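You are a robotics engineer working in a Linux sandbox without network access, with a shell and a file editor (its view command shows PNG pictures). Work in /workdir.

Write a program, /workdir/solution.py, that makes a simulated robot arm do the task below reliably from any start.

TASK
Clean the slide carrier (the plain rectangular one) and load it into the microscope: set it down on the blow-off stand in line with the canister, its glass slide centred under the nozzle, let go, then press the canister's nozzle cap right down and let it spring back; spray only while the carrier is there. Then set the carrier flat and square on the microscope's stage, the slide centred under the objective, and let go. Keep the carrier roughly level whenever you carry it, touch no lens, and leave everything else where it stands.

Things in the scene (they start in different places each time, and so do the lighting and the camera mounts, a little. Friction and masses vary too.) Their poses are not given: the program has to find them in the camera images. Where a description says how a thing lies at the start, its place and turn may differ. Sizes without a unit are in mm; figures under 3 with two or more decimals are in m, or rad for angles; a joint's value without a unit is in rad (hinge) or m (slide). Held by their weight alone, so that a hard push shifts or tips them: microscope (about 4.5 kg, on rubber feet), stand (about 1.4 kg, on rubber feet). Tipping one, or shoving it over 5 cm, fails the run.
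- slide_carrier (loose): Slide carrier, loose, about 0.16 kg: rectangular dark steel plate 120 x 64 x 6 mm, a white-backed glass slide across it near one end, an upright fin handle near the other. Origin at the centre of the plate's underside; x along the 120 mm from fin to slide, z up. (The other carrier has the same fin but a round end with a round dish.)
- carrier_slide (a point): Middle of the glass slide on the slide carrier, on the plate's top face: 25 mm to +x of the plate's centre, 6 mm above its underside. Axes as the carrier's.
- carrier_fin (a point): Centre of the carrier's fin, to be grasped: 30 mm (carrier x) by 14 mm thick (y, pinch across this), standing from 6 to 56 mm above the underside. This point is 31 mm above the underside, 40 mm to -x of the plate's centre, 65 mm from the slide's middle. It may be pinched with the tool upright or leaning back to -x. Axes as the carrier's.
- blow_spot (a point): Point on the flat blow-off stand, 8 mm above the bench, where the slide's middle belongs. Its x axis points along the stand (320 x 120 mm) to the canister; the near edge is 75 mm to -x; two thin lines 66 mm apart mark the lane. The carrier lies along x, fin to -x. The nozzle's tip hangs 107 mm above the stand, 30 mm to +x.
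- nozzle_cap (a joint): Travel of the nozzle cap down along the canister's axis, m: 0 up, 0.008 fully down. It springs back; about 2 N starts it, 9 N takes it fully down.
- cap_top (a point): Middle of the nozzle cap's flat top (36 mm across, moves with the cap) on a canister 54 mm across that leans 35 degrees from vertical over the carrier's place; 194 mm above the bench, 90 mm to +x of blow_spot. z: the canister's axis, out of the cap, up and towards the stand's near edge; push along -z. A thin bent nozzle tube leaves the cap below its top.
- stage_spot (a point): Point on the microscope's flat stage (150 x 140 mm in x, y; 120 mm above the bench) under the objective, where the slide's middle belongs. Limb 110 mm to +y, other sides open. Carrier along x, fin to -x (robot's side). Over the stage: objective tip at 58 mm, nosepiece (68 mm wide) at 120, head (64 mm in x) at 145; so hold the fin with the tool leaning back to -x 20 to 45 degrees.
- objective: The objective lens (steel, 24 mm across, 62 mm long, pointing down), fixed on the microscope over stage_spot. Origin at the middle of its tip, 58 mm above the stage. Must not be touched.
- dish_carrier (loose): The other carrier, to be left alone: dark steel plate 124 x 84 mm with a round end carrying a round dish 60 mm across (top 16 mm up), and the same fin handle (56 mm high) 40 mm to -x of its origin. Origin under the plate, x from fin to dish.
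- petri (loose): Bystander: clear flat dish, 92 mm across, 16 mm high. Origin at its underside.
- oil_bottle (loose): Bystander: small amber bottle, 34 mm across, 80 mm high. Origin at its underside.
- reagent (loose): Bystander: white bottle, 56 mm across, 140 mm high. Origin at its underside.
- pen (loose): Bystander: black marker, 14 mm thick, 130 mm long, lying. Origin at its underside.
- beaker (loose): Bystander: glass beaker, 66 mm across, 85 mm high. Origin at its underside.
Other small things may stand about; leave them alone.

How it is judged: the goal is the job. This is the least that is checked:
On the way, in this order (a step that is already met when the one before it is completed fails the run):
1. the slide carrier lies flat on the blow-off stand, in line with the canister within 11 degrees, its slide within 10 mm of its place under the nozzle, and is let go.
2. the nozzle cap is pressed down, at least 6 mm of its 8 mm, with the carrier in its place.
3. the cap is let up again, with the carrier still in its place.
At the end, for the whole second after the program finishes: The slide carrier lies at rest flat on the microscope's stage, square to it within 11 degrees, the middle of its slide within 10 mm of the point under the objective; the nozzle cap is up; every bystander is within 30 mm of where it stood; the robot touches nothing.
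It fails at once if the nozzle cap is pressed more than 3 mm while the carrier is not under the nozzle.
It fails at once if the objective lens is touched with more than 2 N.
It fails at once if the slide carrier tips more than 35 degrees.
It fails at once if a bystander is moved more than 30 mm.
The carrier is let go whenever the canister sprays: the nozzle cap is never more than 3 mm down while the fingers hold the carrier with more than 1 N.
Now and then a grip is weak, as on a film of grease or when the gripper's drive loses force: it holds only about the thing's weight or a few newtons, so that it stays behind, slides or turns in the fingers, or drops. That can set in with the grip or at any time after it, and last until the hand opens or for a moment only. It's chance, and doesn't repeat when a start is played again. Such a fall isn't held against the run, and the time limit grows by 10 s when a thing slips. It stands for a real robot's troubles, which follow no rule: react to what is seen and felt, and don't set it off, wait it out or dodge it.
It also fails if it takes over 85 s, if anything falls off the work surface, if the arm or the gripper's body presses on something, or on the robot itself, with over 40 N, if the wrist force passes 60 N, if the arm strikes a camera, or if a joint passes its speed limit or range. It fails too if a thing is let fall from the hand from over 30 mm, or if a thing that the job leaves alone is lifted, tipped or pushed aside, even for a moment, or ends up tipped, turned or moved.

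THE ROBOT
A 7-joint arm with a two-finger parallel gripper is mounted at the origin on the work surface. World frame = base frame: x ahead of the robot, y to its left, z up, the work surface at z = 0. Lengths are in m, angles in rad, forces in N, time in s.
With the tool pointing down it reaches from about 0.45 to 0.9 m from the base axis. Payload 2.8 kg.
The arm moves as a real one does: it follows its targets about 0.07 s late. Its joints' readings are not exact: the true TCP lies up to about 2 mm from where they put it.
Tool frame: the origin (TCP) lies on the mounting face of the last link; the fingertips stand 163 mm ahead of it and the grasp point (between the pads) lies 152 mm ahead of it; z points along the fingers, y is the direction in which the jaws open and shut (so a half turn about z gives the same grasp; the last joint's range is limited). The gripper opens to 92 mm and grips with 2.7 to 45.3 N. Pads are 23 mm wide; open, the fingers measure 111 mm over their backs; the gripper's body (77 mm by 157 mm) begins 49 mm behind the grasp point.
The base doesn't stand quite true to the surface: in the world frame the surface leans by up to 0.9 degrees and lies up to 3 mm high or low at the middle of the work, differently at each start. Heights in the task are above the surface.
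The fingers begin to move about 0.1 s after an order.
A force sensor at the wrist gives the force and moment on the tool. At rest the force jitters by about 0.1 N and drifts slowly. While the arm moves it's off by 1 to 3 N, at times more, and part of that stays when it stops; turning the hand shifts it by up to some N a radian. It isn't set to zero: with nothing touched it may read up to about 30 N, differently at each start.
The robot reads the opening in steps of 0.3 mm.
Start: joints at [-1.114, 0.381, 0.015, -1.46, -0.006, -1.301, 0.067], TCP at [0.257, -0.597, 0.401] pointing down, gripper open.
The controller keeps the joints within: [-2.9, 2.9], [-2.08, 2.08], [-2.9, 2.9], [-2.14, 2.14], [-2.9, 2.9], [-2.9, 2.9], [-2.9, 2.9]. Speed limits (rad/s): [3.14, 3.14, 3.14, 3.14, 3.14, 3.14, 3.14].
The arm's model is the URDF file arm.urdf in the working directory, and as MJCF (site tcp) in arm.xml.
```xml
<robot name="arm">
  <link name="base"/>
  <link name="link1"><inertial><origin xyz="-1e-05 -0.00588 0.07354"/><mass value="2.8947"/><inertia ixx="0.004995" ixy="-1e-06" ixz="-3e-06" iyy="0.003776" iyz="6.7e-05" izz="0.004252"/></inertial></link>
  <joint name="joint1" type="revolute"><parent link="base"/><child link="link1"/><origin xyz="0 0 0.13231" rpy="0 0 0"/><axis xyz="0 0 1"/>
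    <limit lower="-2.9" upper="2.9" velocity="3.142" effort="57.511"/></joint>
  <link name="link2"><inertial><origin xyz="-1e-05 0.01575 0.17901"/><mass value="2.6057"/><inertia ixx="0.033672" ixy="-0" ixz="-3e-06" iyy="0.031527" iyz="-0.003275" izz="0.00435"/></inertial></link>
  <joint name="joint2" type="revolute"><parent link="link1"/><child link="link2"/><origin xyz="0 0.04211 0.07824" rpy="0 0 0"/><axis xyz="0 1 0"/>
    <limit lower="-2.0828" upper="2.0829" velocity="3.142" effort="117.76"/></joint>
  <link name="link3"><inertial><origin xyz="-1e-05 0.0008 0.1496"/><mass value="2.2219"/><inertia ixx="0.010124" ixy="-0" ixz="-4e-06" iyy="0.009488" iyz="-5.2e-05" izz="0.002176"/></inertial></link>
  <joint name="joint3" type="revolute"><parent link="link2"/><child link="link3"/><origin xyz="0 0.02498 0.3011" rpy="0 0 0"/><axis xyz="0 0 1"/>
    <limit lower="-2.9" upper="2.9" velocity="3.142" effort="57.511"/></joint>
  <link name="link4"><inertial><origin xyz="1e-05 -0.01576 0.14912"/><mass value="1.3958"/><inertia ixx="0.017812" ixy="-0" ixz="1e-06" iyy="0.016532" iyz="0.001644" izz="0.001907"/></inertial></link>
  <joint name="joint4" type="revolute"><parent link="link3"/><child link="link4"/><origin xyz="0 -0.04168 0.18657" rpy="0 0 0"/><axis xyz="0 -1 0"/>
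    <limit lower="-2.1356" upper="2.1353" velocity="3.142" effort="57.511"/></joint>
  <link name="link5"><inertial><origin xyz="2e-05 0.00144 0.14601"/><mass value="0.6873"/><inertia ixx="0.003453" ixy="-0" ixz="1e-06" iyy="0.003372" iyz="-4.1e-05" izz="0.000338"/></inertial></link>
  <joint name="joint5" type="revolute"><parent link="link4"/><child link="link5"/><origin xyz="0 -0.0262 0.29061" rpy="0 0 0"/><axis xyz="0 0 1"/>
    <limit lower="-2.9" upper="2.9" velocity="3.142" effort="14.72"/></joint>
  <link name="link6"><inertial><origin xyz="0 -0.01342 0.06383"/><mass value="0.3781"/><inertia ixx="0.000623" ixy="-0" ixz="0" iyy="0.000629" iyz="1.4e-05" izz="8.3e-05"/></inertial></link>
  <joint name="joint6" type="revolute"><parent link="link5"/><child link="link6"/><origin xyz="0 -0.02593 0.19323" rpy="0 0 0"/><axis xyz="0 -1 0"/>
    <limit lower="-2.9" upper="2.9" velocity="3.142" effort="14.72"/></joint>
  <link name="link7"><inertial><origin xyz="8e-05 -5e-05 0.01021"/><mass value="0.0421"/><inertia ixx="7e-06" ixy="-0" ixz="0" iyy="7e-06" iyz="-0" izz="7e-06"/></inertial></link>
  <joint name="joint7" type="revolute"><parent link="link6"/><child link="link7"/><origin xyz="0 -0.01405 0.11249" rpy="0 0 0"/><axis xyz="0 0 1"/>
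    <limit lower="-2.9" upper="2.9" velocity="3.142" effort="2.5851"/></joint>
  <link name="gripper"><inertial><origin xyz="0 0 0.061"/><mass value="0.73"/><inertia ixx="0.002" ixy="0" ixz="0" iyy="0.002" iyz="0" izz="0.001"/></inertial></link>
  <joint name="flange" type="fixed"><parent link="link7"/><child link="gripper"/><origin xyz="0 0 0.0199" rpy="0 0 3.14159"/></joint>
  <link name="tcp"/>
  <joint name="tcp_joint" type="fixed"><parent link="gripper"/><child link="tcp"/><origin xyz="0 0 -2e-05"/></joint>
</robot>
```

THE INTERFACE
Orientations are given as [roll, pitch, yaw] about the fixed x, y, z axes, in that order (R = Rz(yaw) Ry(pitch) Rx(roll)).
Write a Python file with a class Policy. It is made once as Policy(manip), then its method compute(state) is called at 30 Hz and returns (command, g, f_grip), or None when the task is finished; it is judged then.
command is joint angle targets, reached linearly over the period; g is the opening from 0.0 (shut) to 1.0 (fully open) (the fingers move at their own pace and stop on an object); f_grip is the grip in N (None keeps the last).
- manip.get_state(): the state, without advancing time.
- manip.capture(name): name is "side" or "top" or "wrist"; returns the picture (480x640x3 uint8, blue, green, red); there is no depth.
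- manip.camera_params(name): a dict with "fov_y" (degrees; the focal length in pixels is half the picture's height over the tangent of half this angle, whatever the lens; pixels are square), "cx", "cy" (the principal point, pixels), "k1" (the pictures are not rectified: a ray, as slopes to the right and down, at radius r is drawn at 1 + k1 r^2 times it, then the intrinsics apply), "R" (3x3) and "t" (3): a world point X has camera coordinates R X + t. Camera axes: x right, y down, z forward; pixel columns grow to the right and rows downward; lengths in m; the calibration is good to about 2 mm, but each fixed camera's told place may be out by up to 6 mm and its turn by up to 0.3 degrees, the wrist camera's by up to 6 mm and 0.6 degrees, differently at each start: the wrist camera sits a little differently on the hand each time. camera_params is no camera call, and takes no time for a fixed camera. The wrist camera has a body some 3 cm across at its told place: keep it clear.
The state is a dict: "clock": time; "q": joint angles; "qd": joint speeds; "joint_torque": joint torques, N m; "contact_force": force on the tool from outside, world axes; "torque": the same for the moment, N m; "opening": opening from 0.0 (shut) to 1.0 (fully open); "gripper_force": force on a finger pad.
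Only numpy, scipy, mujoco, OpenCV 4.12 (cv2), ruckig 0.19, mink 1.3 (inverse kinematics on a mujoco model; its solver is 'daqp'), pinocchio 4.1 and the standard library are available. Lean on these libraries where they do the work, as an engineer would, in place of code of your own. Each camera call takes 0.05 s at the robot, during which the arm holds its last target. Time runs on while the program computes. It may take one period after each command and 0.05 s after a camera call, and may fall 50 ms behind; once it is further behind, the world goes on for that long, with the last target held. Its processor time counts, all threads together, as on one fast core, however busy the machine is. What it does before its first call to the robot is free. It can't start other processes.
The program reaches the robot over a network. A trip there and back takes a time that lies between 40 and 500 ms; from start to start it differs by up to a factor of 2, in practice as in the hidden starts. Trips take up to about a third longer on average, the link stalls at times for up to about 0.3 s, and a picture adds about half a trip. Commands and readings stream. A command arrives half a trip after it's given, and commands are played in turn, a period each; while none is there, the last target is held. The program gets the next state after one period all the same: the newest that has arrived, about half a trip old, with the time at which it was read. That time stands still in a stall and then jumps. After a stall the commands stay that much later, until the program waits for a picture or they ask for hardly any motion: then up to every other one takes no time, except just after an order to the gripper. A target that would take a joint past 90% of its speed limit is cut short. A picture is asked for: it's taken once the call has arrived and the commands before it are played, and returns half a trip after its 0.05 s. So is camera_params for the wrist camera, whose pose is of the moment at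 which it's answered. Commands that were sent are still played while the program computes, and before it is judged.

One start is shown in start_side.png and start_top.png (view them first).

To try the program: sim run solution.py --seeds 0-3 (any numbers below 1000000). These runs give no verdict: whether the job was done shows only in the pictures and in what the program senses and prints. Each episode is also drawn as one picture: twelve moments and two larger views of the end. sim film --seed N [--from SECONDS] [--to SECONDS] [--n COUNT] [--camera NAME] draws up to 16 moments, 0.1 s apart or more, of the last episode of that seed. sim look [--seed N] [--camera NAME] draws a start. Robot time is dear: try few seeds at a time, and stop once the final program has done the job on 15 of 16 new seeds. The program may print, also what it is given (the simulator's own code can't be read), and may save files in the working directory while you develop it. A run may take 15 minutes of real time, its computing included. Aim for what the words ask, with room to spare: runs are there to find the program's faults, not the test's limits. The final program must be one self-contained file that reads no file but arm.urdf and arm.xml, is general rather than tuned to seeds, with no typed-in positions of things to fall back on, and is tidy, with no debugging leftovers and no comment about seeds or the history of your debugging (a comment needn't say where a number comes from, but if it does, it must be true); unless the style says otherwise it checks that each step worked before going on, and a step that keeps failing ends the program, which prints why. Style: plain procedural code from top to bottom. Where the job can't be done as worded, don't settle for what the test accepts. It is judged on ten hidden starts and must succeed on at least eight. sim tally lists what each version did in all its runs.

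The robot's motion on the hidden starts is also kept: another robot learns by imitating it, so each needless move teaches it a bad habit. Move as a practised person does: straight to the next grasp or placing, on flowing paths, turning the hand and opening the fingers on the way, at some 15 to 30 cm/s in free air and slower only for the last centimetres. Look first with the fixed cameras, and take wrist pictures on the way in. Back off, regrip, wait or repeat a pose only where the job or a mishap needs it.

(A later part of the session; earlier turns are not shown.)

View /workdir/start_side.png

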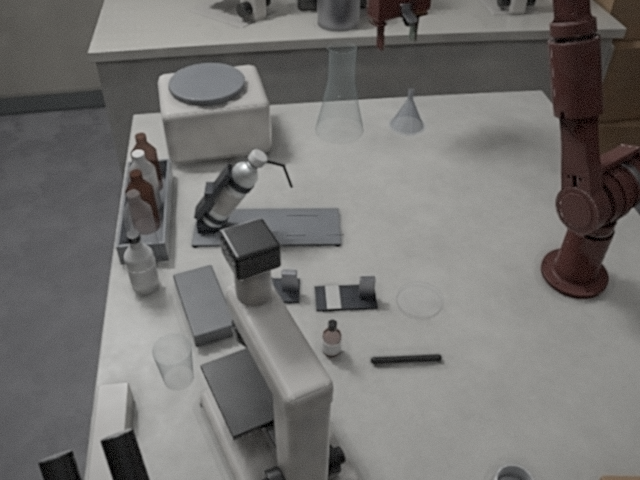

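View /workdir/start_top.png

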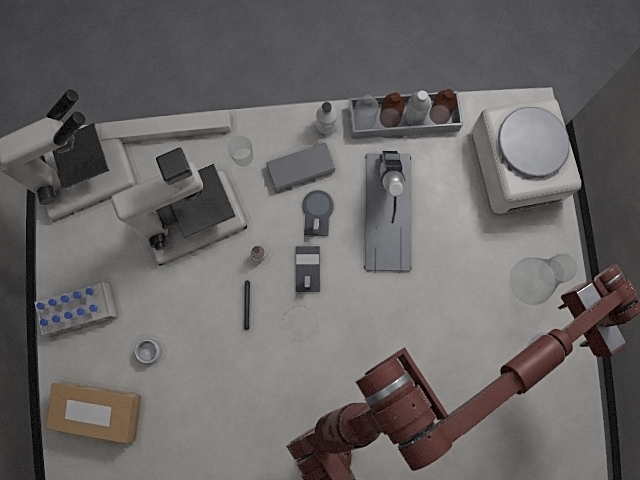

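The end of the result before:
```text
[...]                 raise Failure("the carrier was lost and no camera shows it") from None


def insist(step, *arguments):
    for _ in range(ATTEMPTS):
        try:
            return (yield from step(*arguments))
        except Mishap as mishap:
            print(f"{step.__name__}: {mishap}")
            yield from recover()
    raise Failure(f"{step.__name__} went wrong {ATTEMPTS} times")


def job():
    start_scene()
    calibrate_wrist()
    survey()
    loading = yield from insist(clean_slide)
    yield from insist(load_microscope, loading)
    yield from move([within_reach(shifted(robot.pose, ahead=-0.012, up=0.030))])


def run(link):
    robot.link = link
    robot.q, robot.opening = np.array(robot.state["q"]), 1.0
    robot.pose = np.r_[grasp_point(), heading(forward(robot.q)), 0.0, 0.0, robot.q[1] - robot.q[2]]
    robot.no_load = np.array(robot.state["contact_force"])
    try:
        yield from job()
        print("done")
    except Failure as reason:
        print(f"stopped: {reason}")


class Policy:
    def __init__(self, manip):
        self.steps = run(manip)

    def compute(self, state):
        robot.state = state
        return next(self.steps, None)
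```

```bash
cd /workdir && cat > /tmp/e.py <<'EOF'
from ed import Ed
with Ed() as e:
    e.rep("SHOULDER, WRIST_BEHIND = np.array([0, 0, 0.2106]), 0.2844\n","WRIST_BEHIND = 0.2844                                # from the grasp point back to joint 6\n")
    e.rep('''    pixels, rims, further = (project(view, apply(to_camera @ T, p)) for p in (points, rows[:, :3], points + 1e-4 * along))
''','''    pixels, rims, further = project(view, apply(to_camera @ T, [points, rows[:, :3], points + 1e-4 * along]))
''')
    e.rep('''    for droop in np.radians(np.arange(0, 56, 5)):''','''    best, start = -1.0, None
    for droop in np.radians(np.arange(0, 56, 5)):''')
    e.rep("if droop == 0 or score > best + 0.02:","if score > best + 0.02:")
    e.rep('''It stops early, and returns True, once until() holds;
    opening(pose) sets the fingers on the way. It raises Mishap if a held carrier is lost."""''','''It stops early once until() holds; opening(pose) sets
    the fingers on the way. It raises Mishap if a held carrier is lost."""''')
    e.rep("    return stopped\n","")
    e.rep("push() > 40.0","push() > MOST_FORCE")
    e.rep("feels nothing; so the caller","feels nothing, so the caller")
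    e.rep('''# low and far back (by LOW_PINCH) so that the bracket clears the nosepiece.
''','''# low and far back (by LOW_PINCH) so that the bracket clears the nosepiece. Leans under the advised
# 20 degrees are the last resort.
''')
    e.rep('''def pinch():
''','''def pinch():
    """Close the fingers and check that they hold the fin firmly."""
''')
    e.rep('''def insist(step, *arguments):
''','''def insist(step, *arguments):
    """Do a step, and after a mishap recover and do it again, a few times at most."""
''')
    e.rep('''def check_placed(spot):
''','''def check_placed(spot):
    """Look whether the carrier that was just let go lies in its place on the stand or the stage."""
''')
EOF
PYTHONPATH=dev python /tmp/e.py; python -m pyflakes solution.py; awk 'length>120' solution.py; python dev/replay.py 11 | tail -4 | cut -c1-150; sim run solution.py --seeds 100-103 2>&1 | cut -c1-200
```

```text
11 4 [{'carrier': 1.0}] car [-1.  -0.1 -0.   0.  -0.   2.9] arm [ 1.5  0.5  0.2 -0.5  1.2  0.6] 
11 5 [{'carrier': 0.97, 'stand': 0.93}] car [ 0.3 -0.3 -0.9 -1.1  4.6  2.5] dstand [  3.6  -3.2 -10.8] arm [-0.1 -0.1 -0.1  0.1 -0.1 -0.1] 
11 6 [{'carrier': 1.0, 'stand': 0.89}] car [ 0.2 -0.6 -0.1  0.1  0.2  2. ] dstand [ 0.4  0.2 -1.3] arm [-0.1  0.2 -0.1 -0.1 -0.1 -0.1] [ 0.7 -0.2 -0.1
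   wrist [1.2 4.2 6.2 3.5 4.5 1.6] bench [-2.9 -3.1 -1.3]
seed 100: ran (23.71 s, 0.68 s of it while the program computed)
  peaks (forces smoothed over 0.04 s; joint_speed as a share of its limit): {'wrist_N': 20.56, 'joint_speed': 0.49}
  printed:
    carrier on the stand: 1.1 mm and 0.3 degrees off
    cap pressed 8.7 mm with 16.1 N
    carrier on the scope: 4.2 mm and 0.0 degrees off
    done
seed 101: ran (26.47 s, 0.54 s of it while the program computed)
  peaks (forces smoothed over 0.04 s; joint_speed as a share of its limit): {'wrist_N': 20.57, 'joint_speed': 0.6}
  printed:
    carrier on the stand: 0.8 mm and 0.4 degrees off
    cap pressed 8.5 mm with 16.6 N
    carrier on the scope: 3.5 mm and 0.0 degrees off
    done
seed 102: ran (24.99 s, 0.54 s of it while the program computed)
  peaks (forces smoothed over 0.04 s; joint_speed as a share of its limit): {'wrist_N': 15.76, 'joint_speed': 0.37}
  printed:
    carrier on the stand: 1.2 mm and 0.2 degrees off
    cap pressed 9.9 mm with 15.2 N
    carrier on the scope: 0.8 mm and 0.6 degrees off
    done
seed 103: ran (23.72 s, 0.68 s of it while the program computed)
  peaks (forces smoothed over 0.04 s; joint_speed as a share of its limit): {'wrist_N': 15.03, 'joint_speed': 0.57}
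  printed:
    carrier on the stand: 2.1 mm and 0.3 degrees off
    cap pressed 9.4 mm with 14.9 N
    carrier on the scope: 2.3 mm and 0.0 degrees off
    done
seed 100 drawn, picture: /workdir/pics/film_38_100.png
seed 101 drawn, picture: /workdir/pics/film_38_101.png
seed 102 drawn, picture: /workdir/pics/film_38_102.png
seed 103 drawn, picture: /workdir/pics/film_38_103.png
4 run
```

```bash
cd /workdir && cat > dev/ends.py <<'EOF'
import sys,glob,cv2,numpy as np
ims=[]
for s in sys.argv[1:]:
    f=sorted(glob.glob(f'/workdir/pics/film_*_{s}.png'),key=lambda n:int(n.split('_')[1]))[-1];im=cv2.imread(f)
    mid=cv2.resize(im[225:450,300:900],None,fx=1,fy=1);a=np.vstack([im[225:450,0:600],im[225:450,600:1200]])
    r=np.hstack([im[675:],a]);cv2.putText(r,s,(5,50),0,1,(0,0,255),2);ims.append(r)
cv2.imwrite('/workdir/pics/a.png',np.vstack(ims))
EOF
python dev/ends.py 100 101 102 103; sim tally | tail -2
```

View /workdir/pics/a.png

```text
version 10, dev/logged.py: 1 runs, on seeds 11; peak wrist force 19 N, highest fall 3 mm, largest shift of a thing to be left alone 0 mm
version 11, solution.py as it stands: 4 runs, on seeds 100-103; peak wrist force 21 N, highest fall 0 mm, largest shift of a thing to be left alone 0 mm
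```

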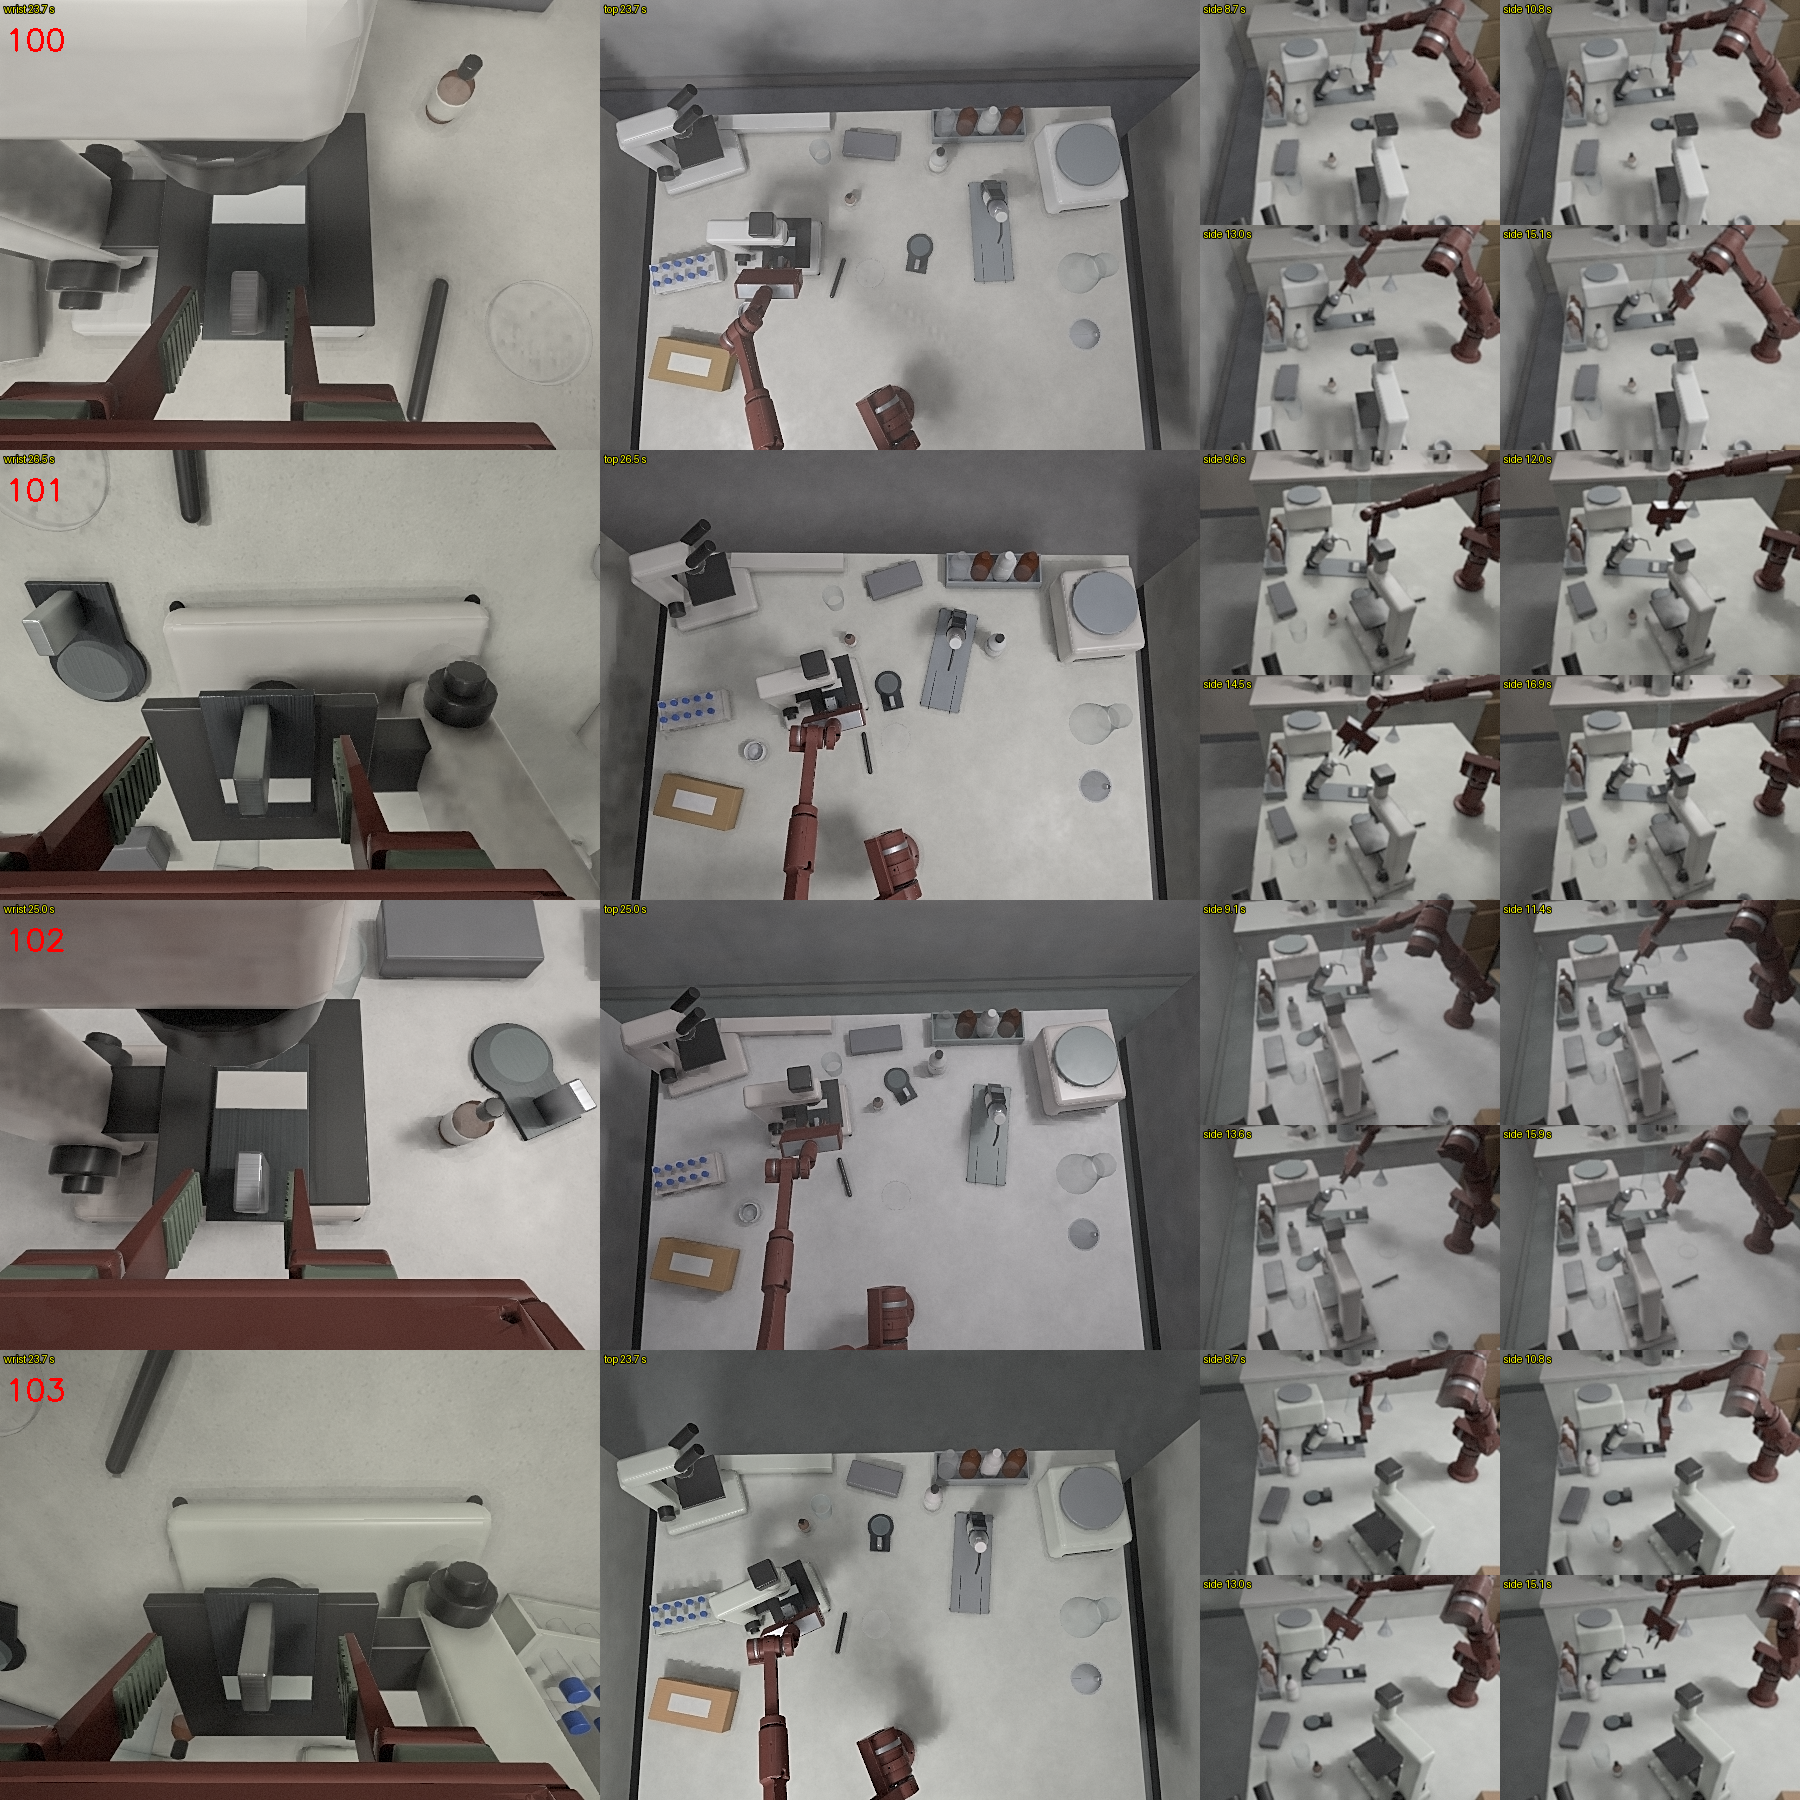

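```bash
cd /workdir && sim run solution.py --seeds 104-107 2>&1 | grep -v drawn | cut -c1-200; python dev/ends.py 104 105 106 107; sim tally | tail -1
```

View /workdir/pics/a.png

```text
seed 104: ran (26.1 s, 0.55 s of it while the program computed)
  peaks (forces smoothed over 0.04 s; joint_speed as a share of its limit): {'wrist_N': 15.11, 'joint_speed': 0.63}
  printed:
    carrier on the stand: 0.4 mm and 0.1 degrees off
    cap pressed 9.9 mm with 14.6 N
    carrier on the scope: 1.3 mm and 0.2 degrees off
    done
seed 105: ran (23.12 s, 0.58 s of it while the program computed)
  peaks (forces smoothed over 0.04 s; joint_speed as a share of its limit): {'wrist_N': 16.32, 'joint_speed': 0.35}
  printed:
    carrier on the stand: 2.6 mm and 0.4 degrees off
    cap pressed 7.7 mm with 11.0 N
    carrier on the scope: 2.8 mm and 0.7 degrees off
    done
seed 106: ran (25.1 s, 0.6 s of it while the program computed)
  peaks (forces smoothed over 0.04 s; joint_speed as a share of its limit): {'wrist_N': 19.98, 'joint_speed': 0.47}
  printed:
    clean_slide: the carrier does not lie where it should
    cap pressed 9.8 mm with 18.0 N
    carrier on the scope: 3.0 mm and 0.1 degrees off
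    done
seed 107: ran (23.84 s, 0.57 s of it while the program computed)
  peaks (forces smoothed over 0.04 s; joint_speed as a share of its limit): {'wrist_N': 18.62, 'joint_speed': 0.41}
  printed:
    carrier on the stand: 0.7 mm and 0.2 degrees off
    cap pressed 8.6 mm with 17.2 N
    carrier on the scope: 2.3 mm and 0.1 degrees off
    done
4 run
version 11, solution.py as it stands: 8 runs, on seeds 100-107; peak wrist force 21 N, highest fall 0 mm, largest shift of a thing to be left alone 0 mm
```

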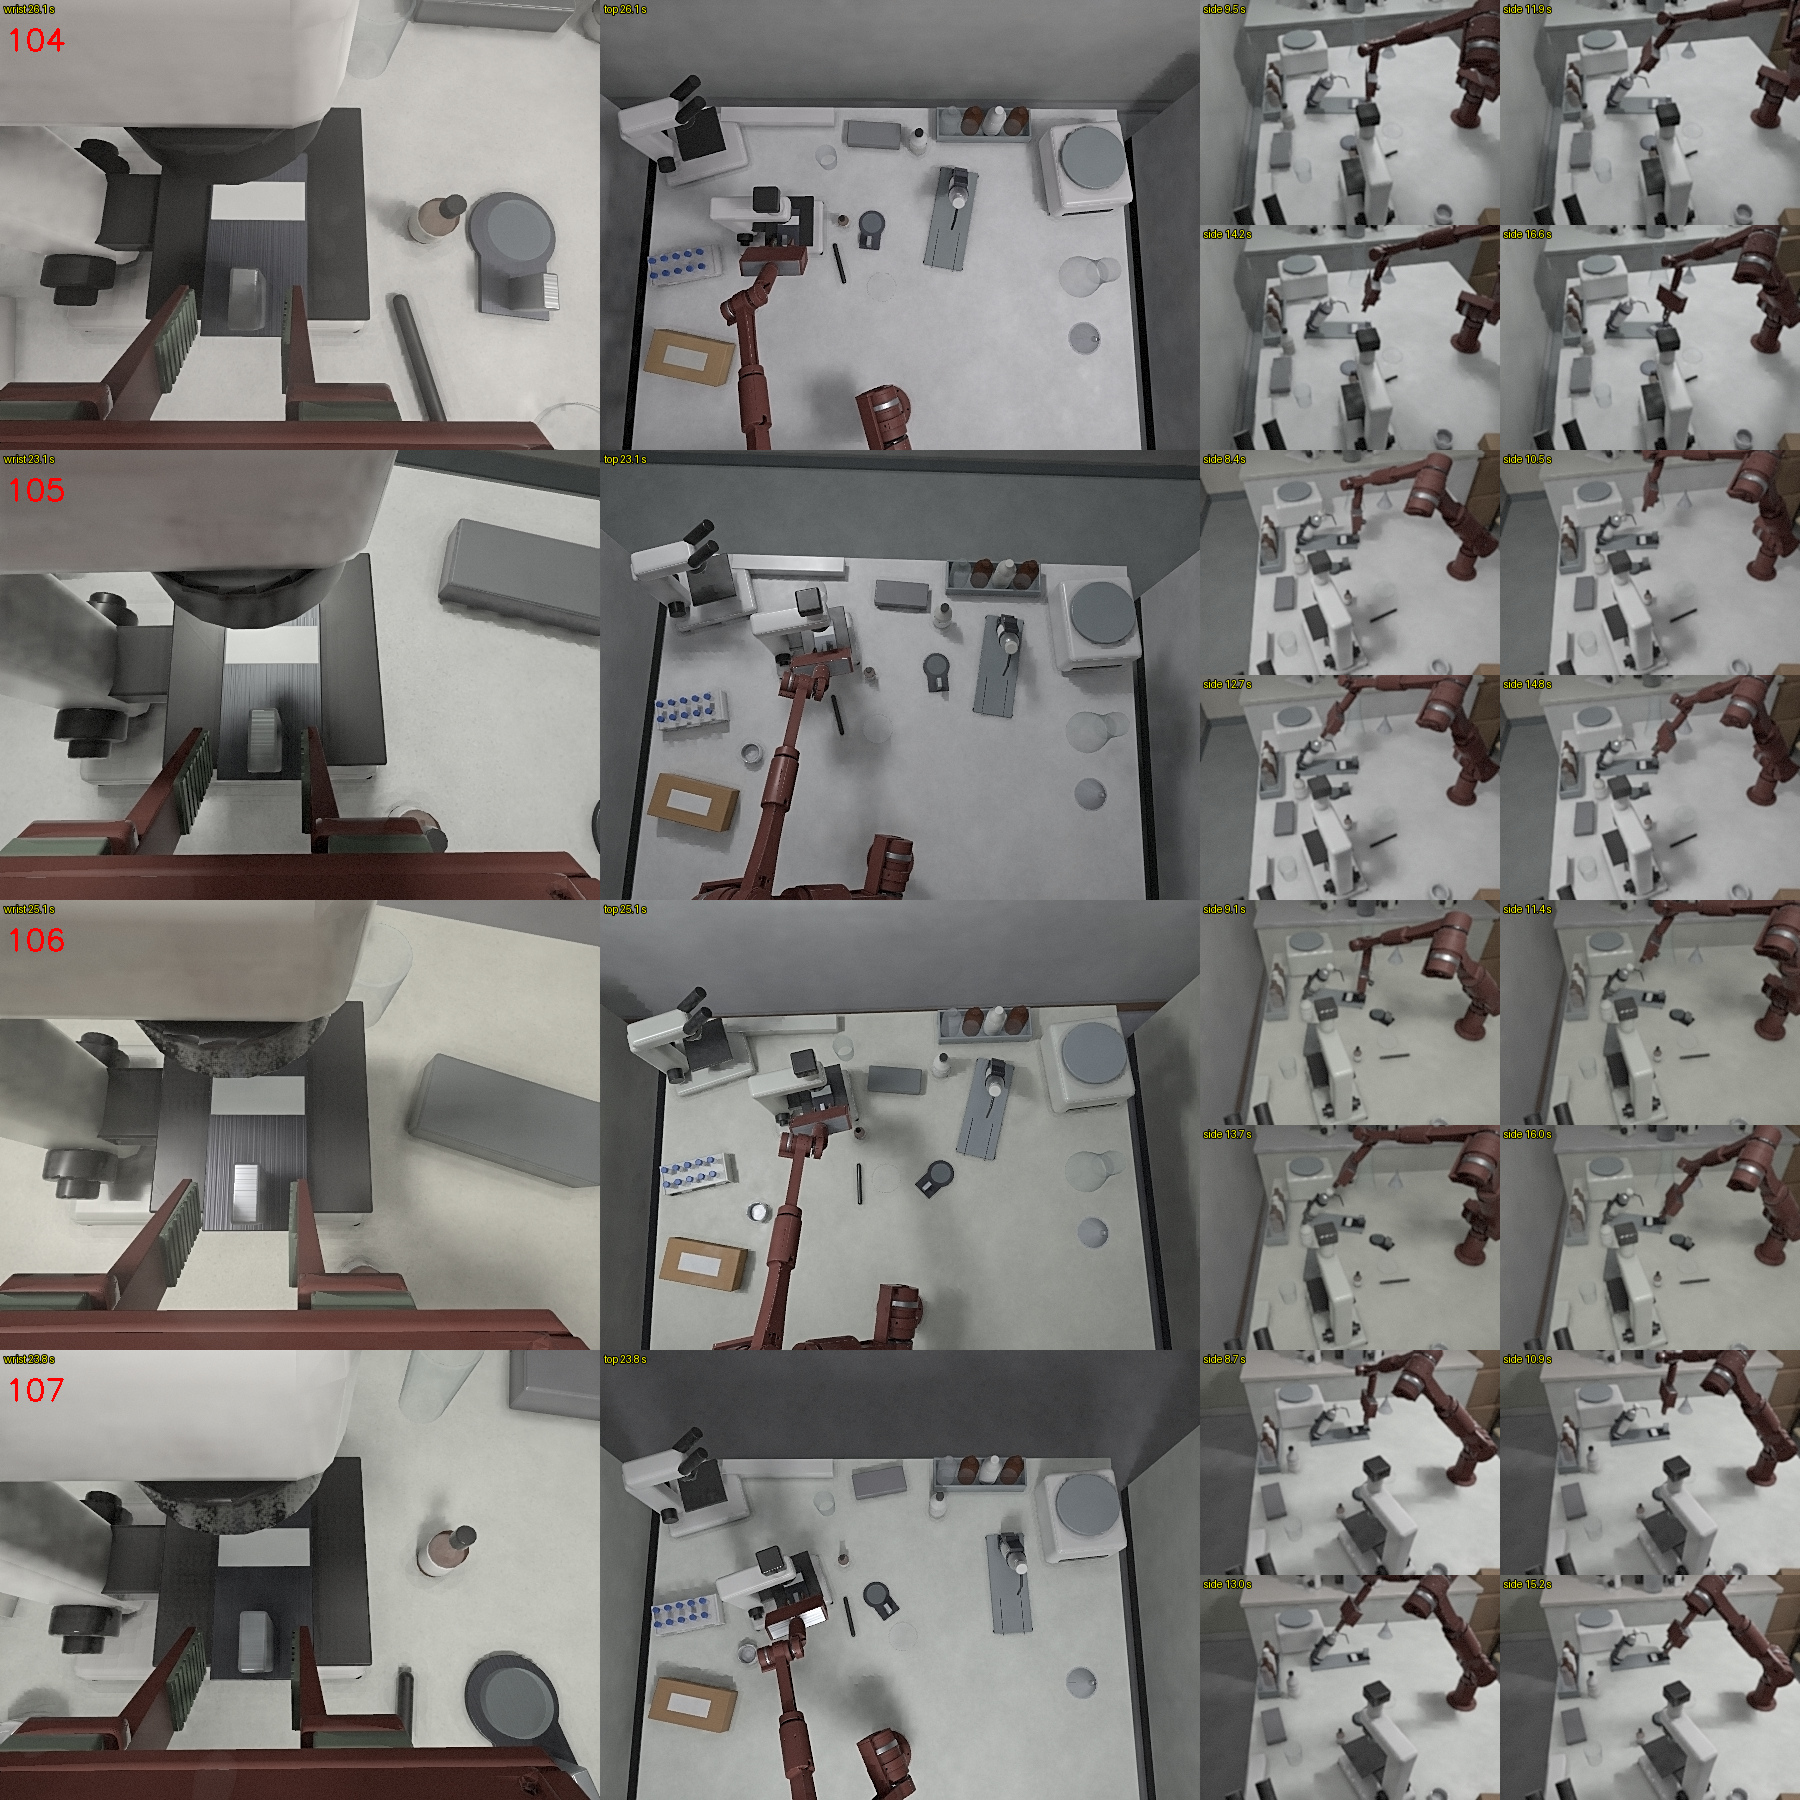

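```bash
cd /workdir && sim film --seed 106 --from 7 --to 10.5 --n 6 --camera wrist; sim film --seed 105 --from 11.3 --to 13.6 --n 12 --camera wrist
```

```text
picture: /workdir/pics/part_2_106.png
picture: /workdir/pics/part_3_105.png
```

View /workdir/pics/part_2_106.png

View /workdir/pics/part_3_105.png

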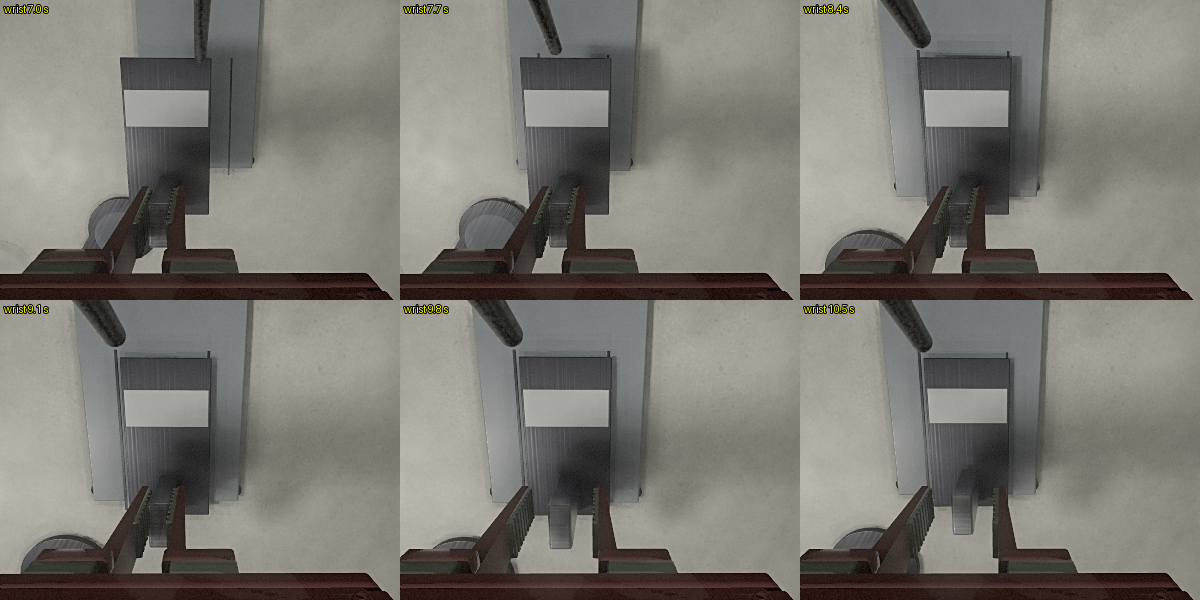

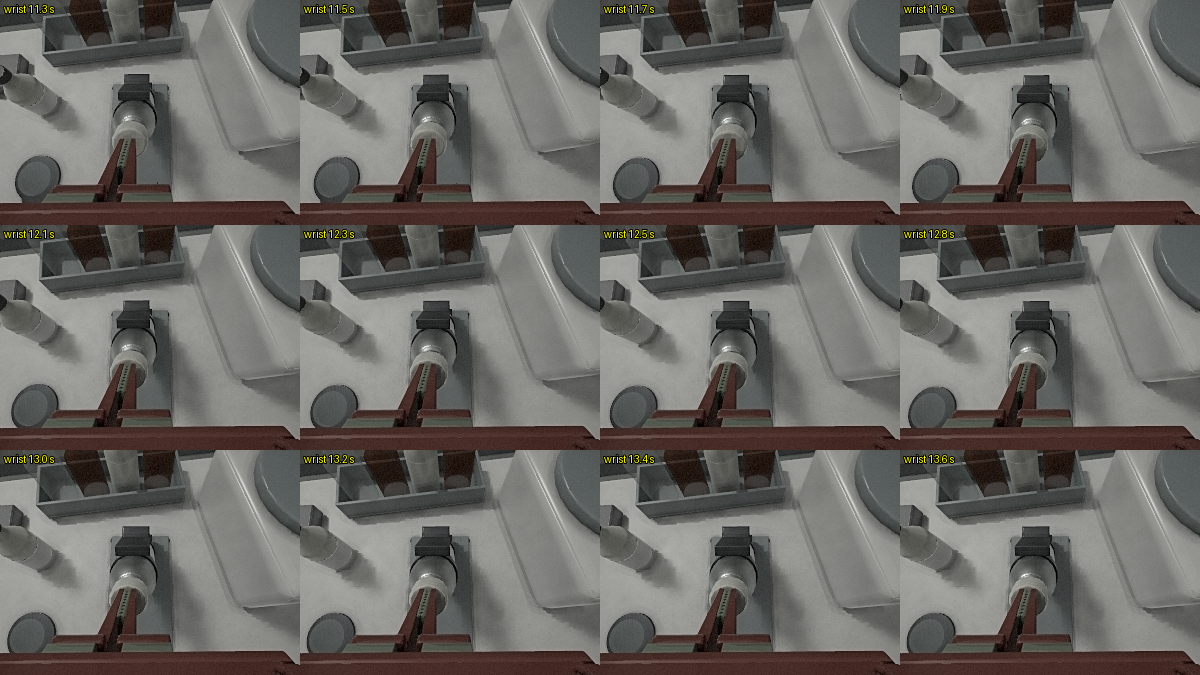

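```bash
cd /workdir && cat > /tmp/d.py <<'EOF'
import sys;sys.path.insert(0,'/workdir');sys.path.insert(0,'/workdir/dev')
from u import *
import solution as S
for s in (2,3,9,5,6,11):
    L=pickle.load(open(f'/workdir/data/r{s}.pkl','rb'))
    p=[p for p in L['pics'] if p.get('things')==['carrier','stand'] and p['before']['hold'] is None][0];vars(S.scene).update(p['after'])
    t=S.backed_off(S.hand_at(S.where('stand'),S.CAP,S.CAP_LEAN,0,0),.011);ax=S.tool_frame(t)[:3,2];R=[]
    for st,r,pose,*_ in L['st']:
        o=S.apply(S.forward(st['q']),[0,0,.152])-t[:3]
        if np.linalg.norm(o)<.02: R.append((o@ax*1000,(pose[:3]-t[:3])@ax*1000,-np.dot(st['contact_force'],ax)))
    R=np.array(R);R[:,2]-=np.median(R[(R[:,0]<-3)][:15,2]);k=R[:,2].argmax()
    print(s,'touch',R[:k][R[:k,2]<1.5][-1,0].round(1),'bottom',R[:,0].max().round(1),'cmd',R[:,1].max().round(1),'F',R[:,2].max().round(1),[tuple(np.round(x[[0,2]],1).tolist()) for x in R[:k+1][R[:k+1,2]>4][::3]])
EOF
python /tmp/d.py
```

```text
2 touch -0.9 bottom 8.8 cmd 11.5 F 20.4 [(2.5, 4.8), (3.6, 5.5), (4.7, 6.9), (6.1, 7.5), (7.1, 8.6), (7.7, 14.1), (8.3, 18.0)]
3 touch -1.6 bottom 7.6 cmd 9.1 F 18.2 [(0.8, 4.0), (1.9, 5.1), (3.2, 6.2), (4.4, 6.9), (5.5, 7.9), (6.6, 12.7), (7.1, 17.2)]
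9 touch -0.6 bottom 8.8 cmd 11.3 F 19.3 [(1.8, 4.2), (3.1, 5.3), (4.2, 6.3), (5.3, 7.1), (6.6, 8.1), (7.5, 9.2), (7.9, 19.2), (8.1, 17.5)]
5 touch -1.3 bottom 8.4 cmd 9.5 F 13.7 [(1.8, 4.3), (3.2, 5.8), (4.3, 6.8), (5.5, 8.0), (6.6, 8.6), (7.5, 11.0), (8.2, 13.4), (8.4, 13.5)]
6 touch -0.2 bottom 10.9 cmd 13.7 F 18.2 [(3.2, 4.3), (4.4, 5.2), (5.5, 6.5), (6.7, 7.4), (7.1, 7.9), (8.5, 12.4), (9.0, 14.3), (9.9, 16.1), (10.6, 17.8), (10.9, 18.0)]
11 touch -1.9 bottom 8.1 cmd 10.2 F 19.4 [(0.2, 4.1), (1.8, 4.9), (2.9, 6.3), (4.2, 7.3), (5.3, 8.5), (6.4, 13.0), (6.9, 15.6), (7.6, 18.2)]
```

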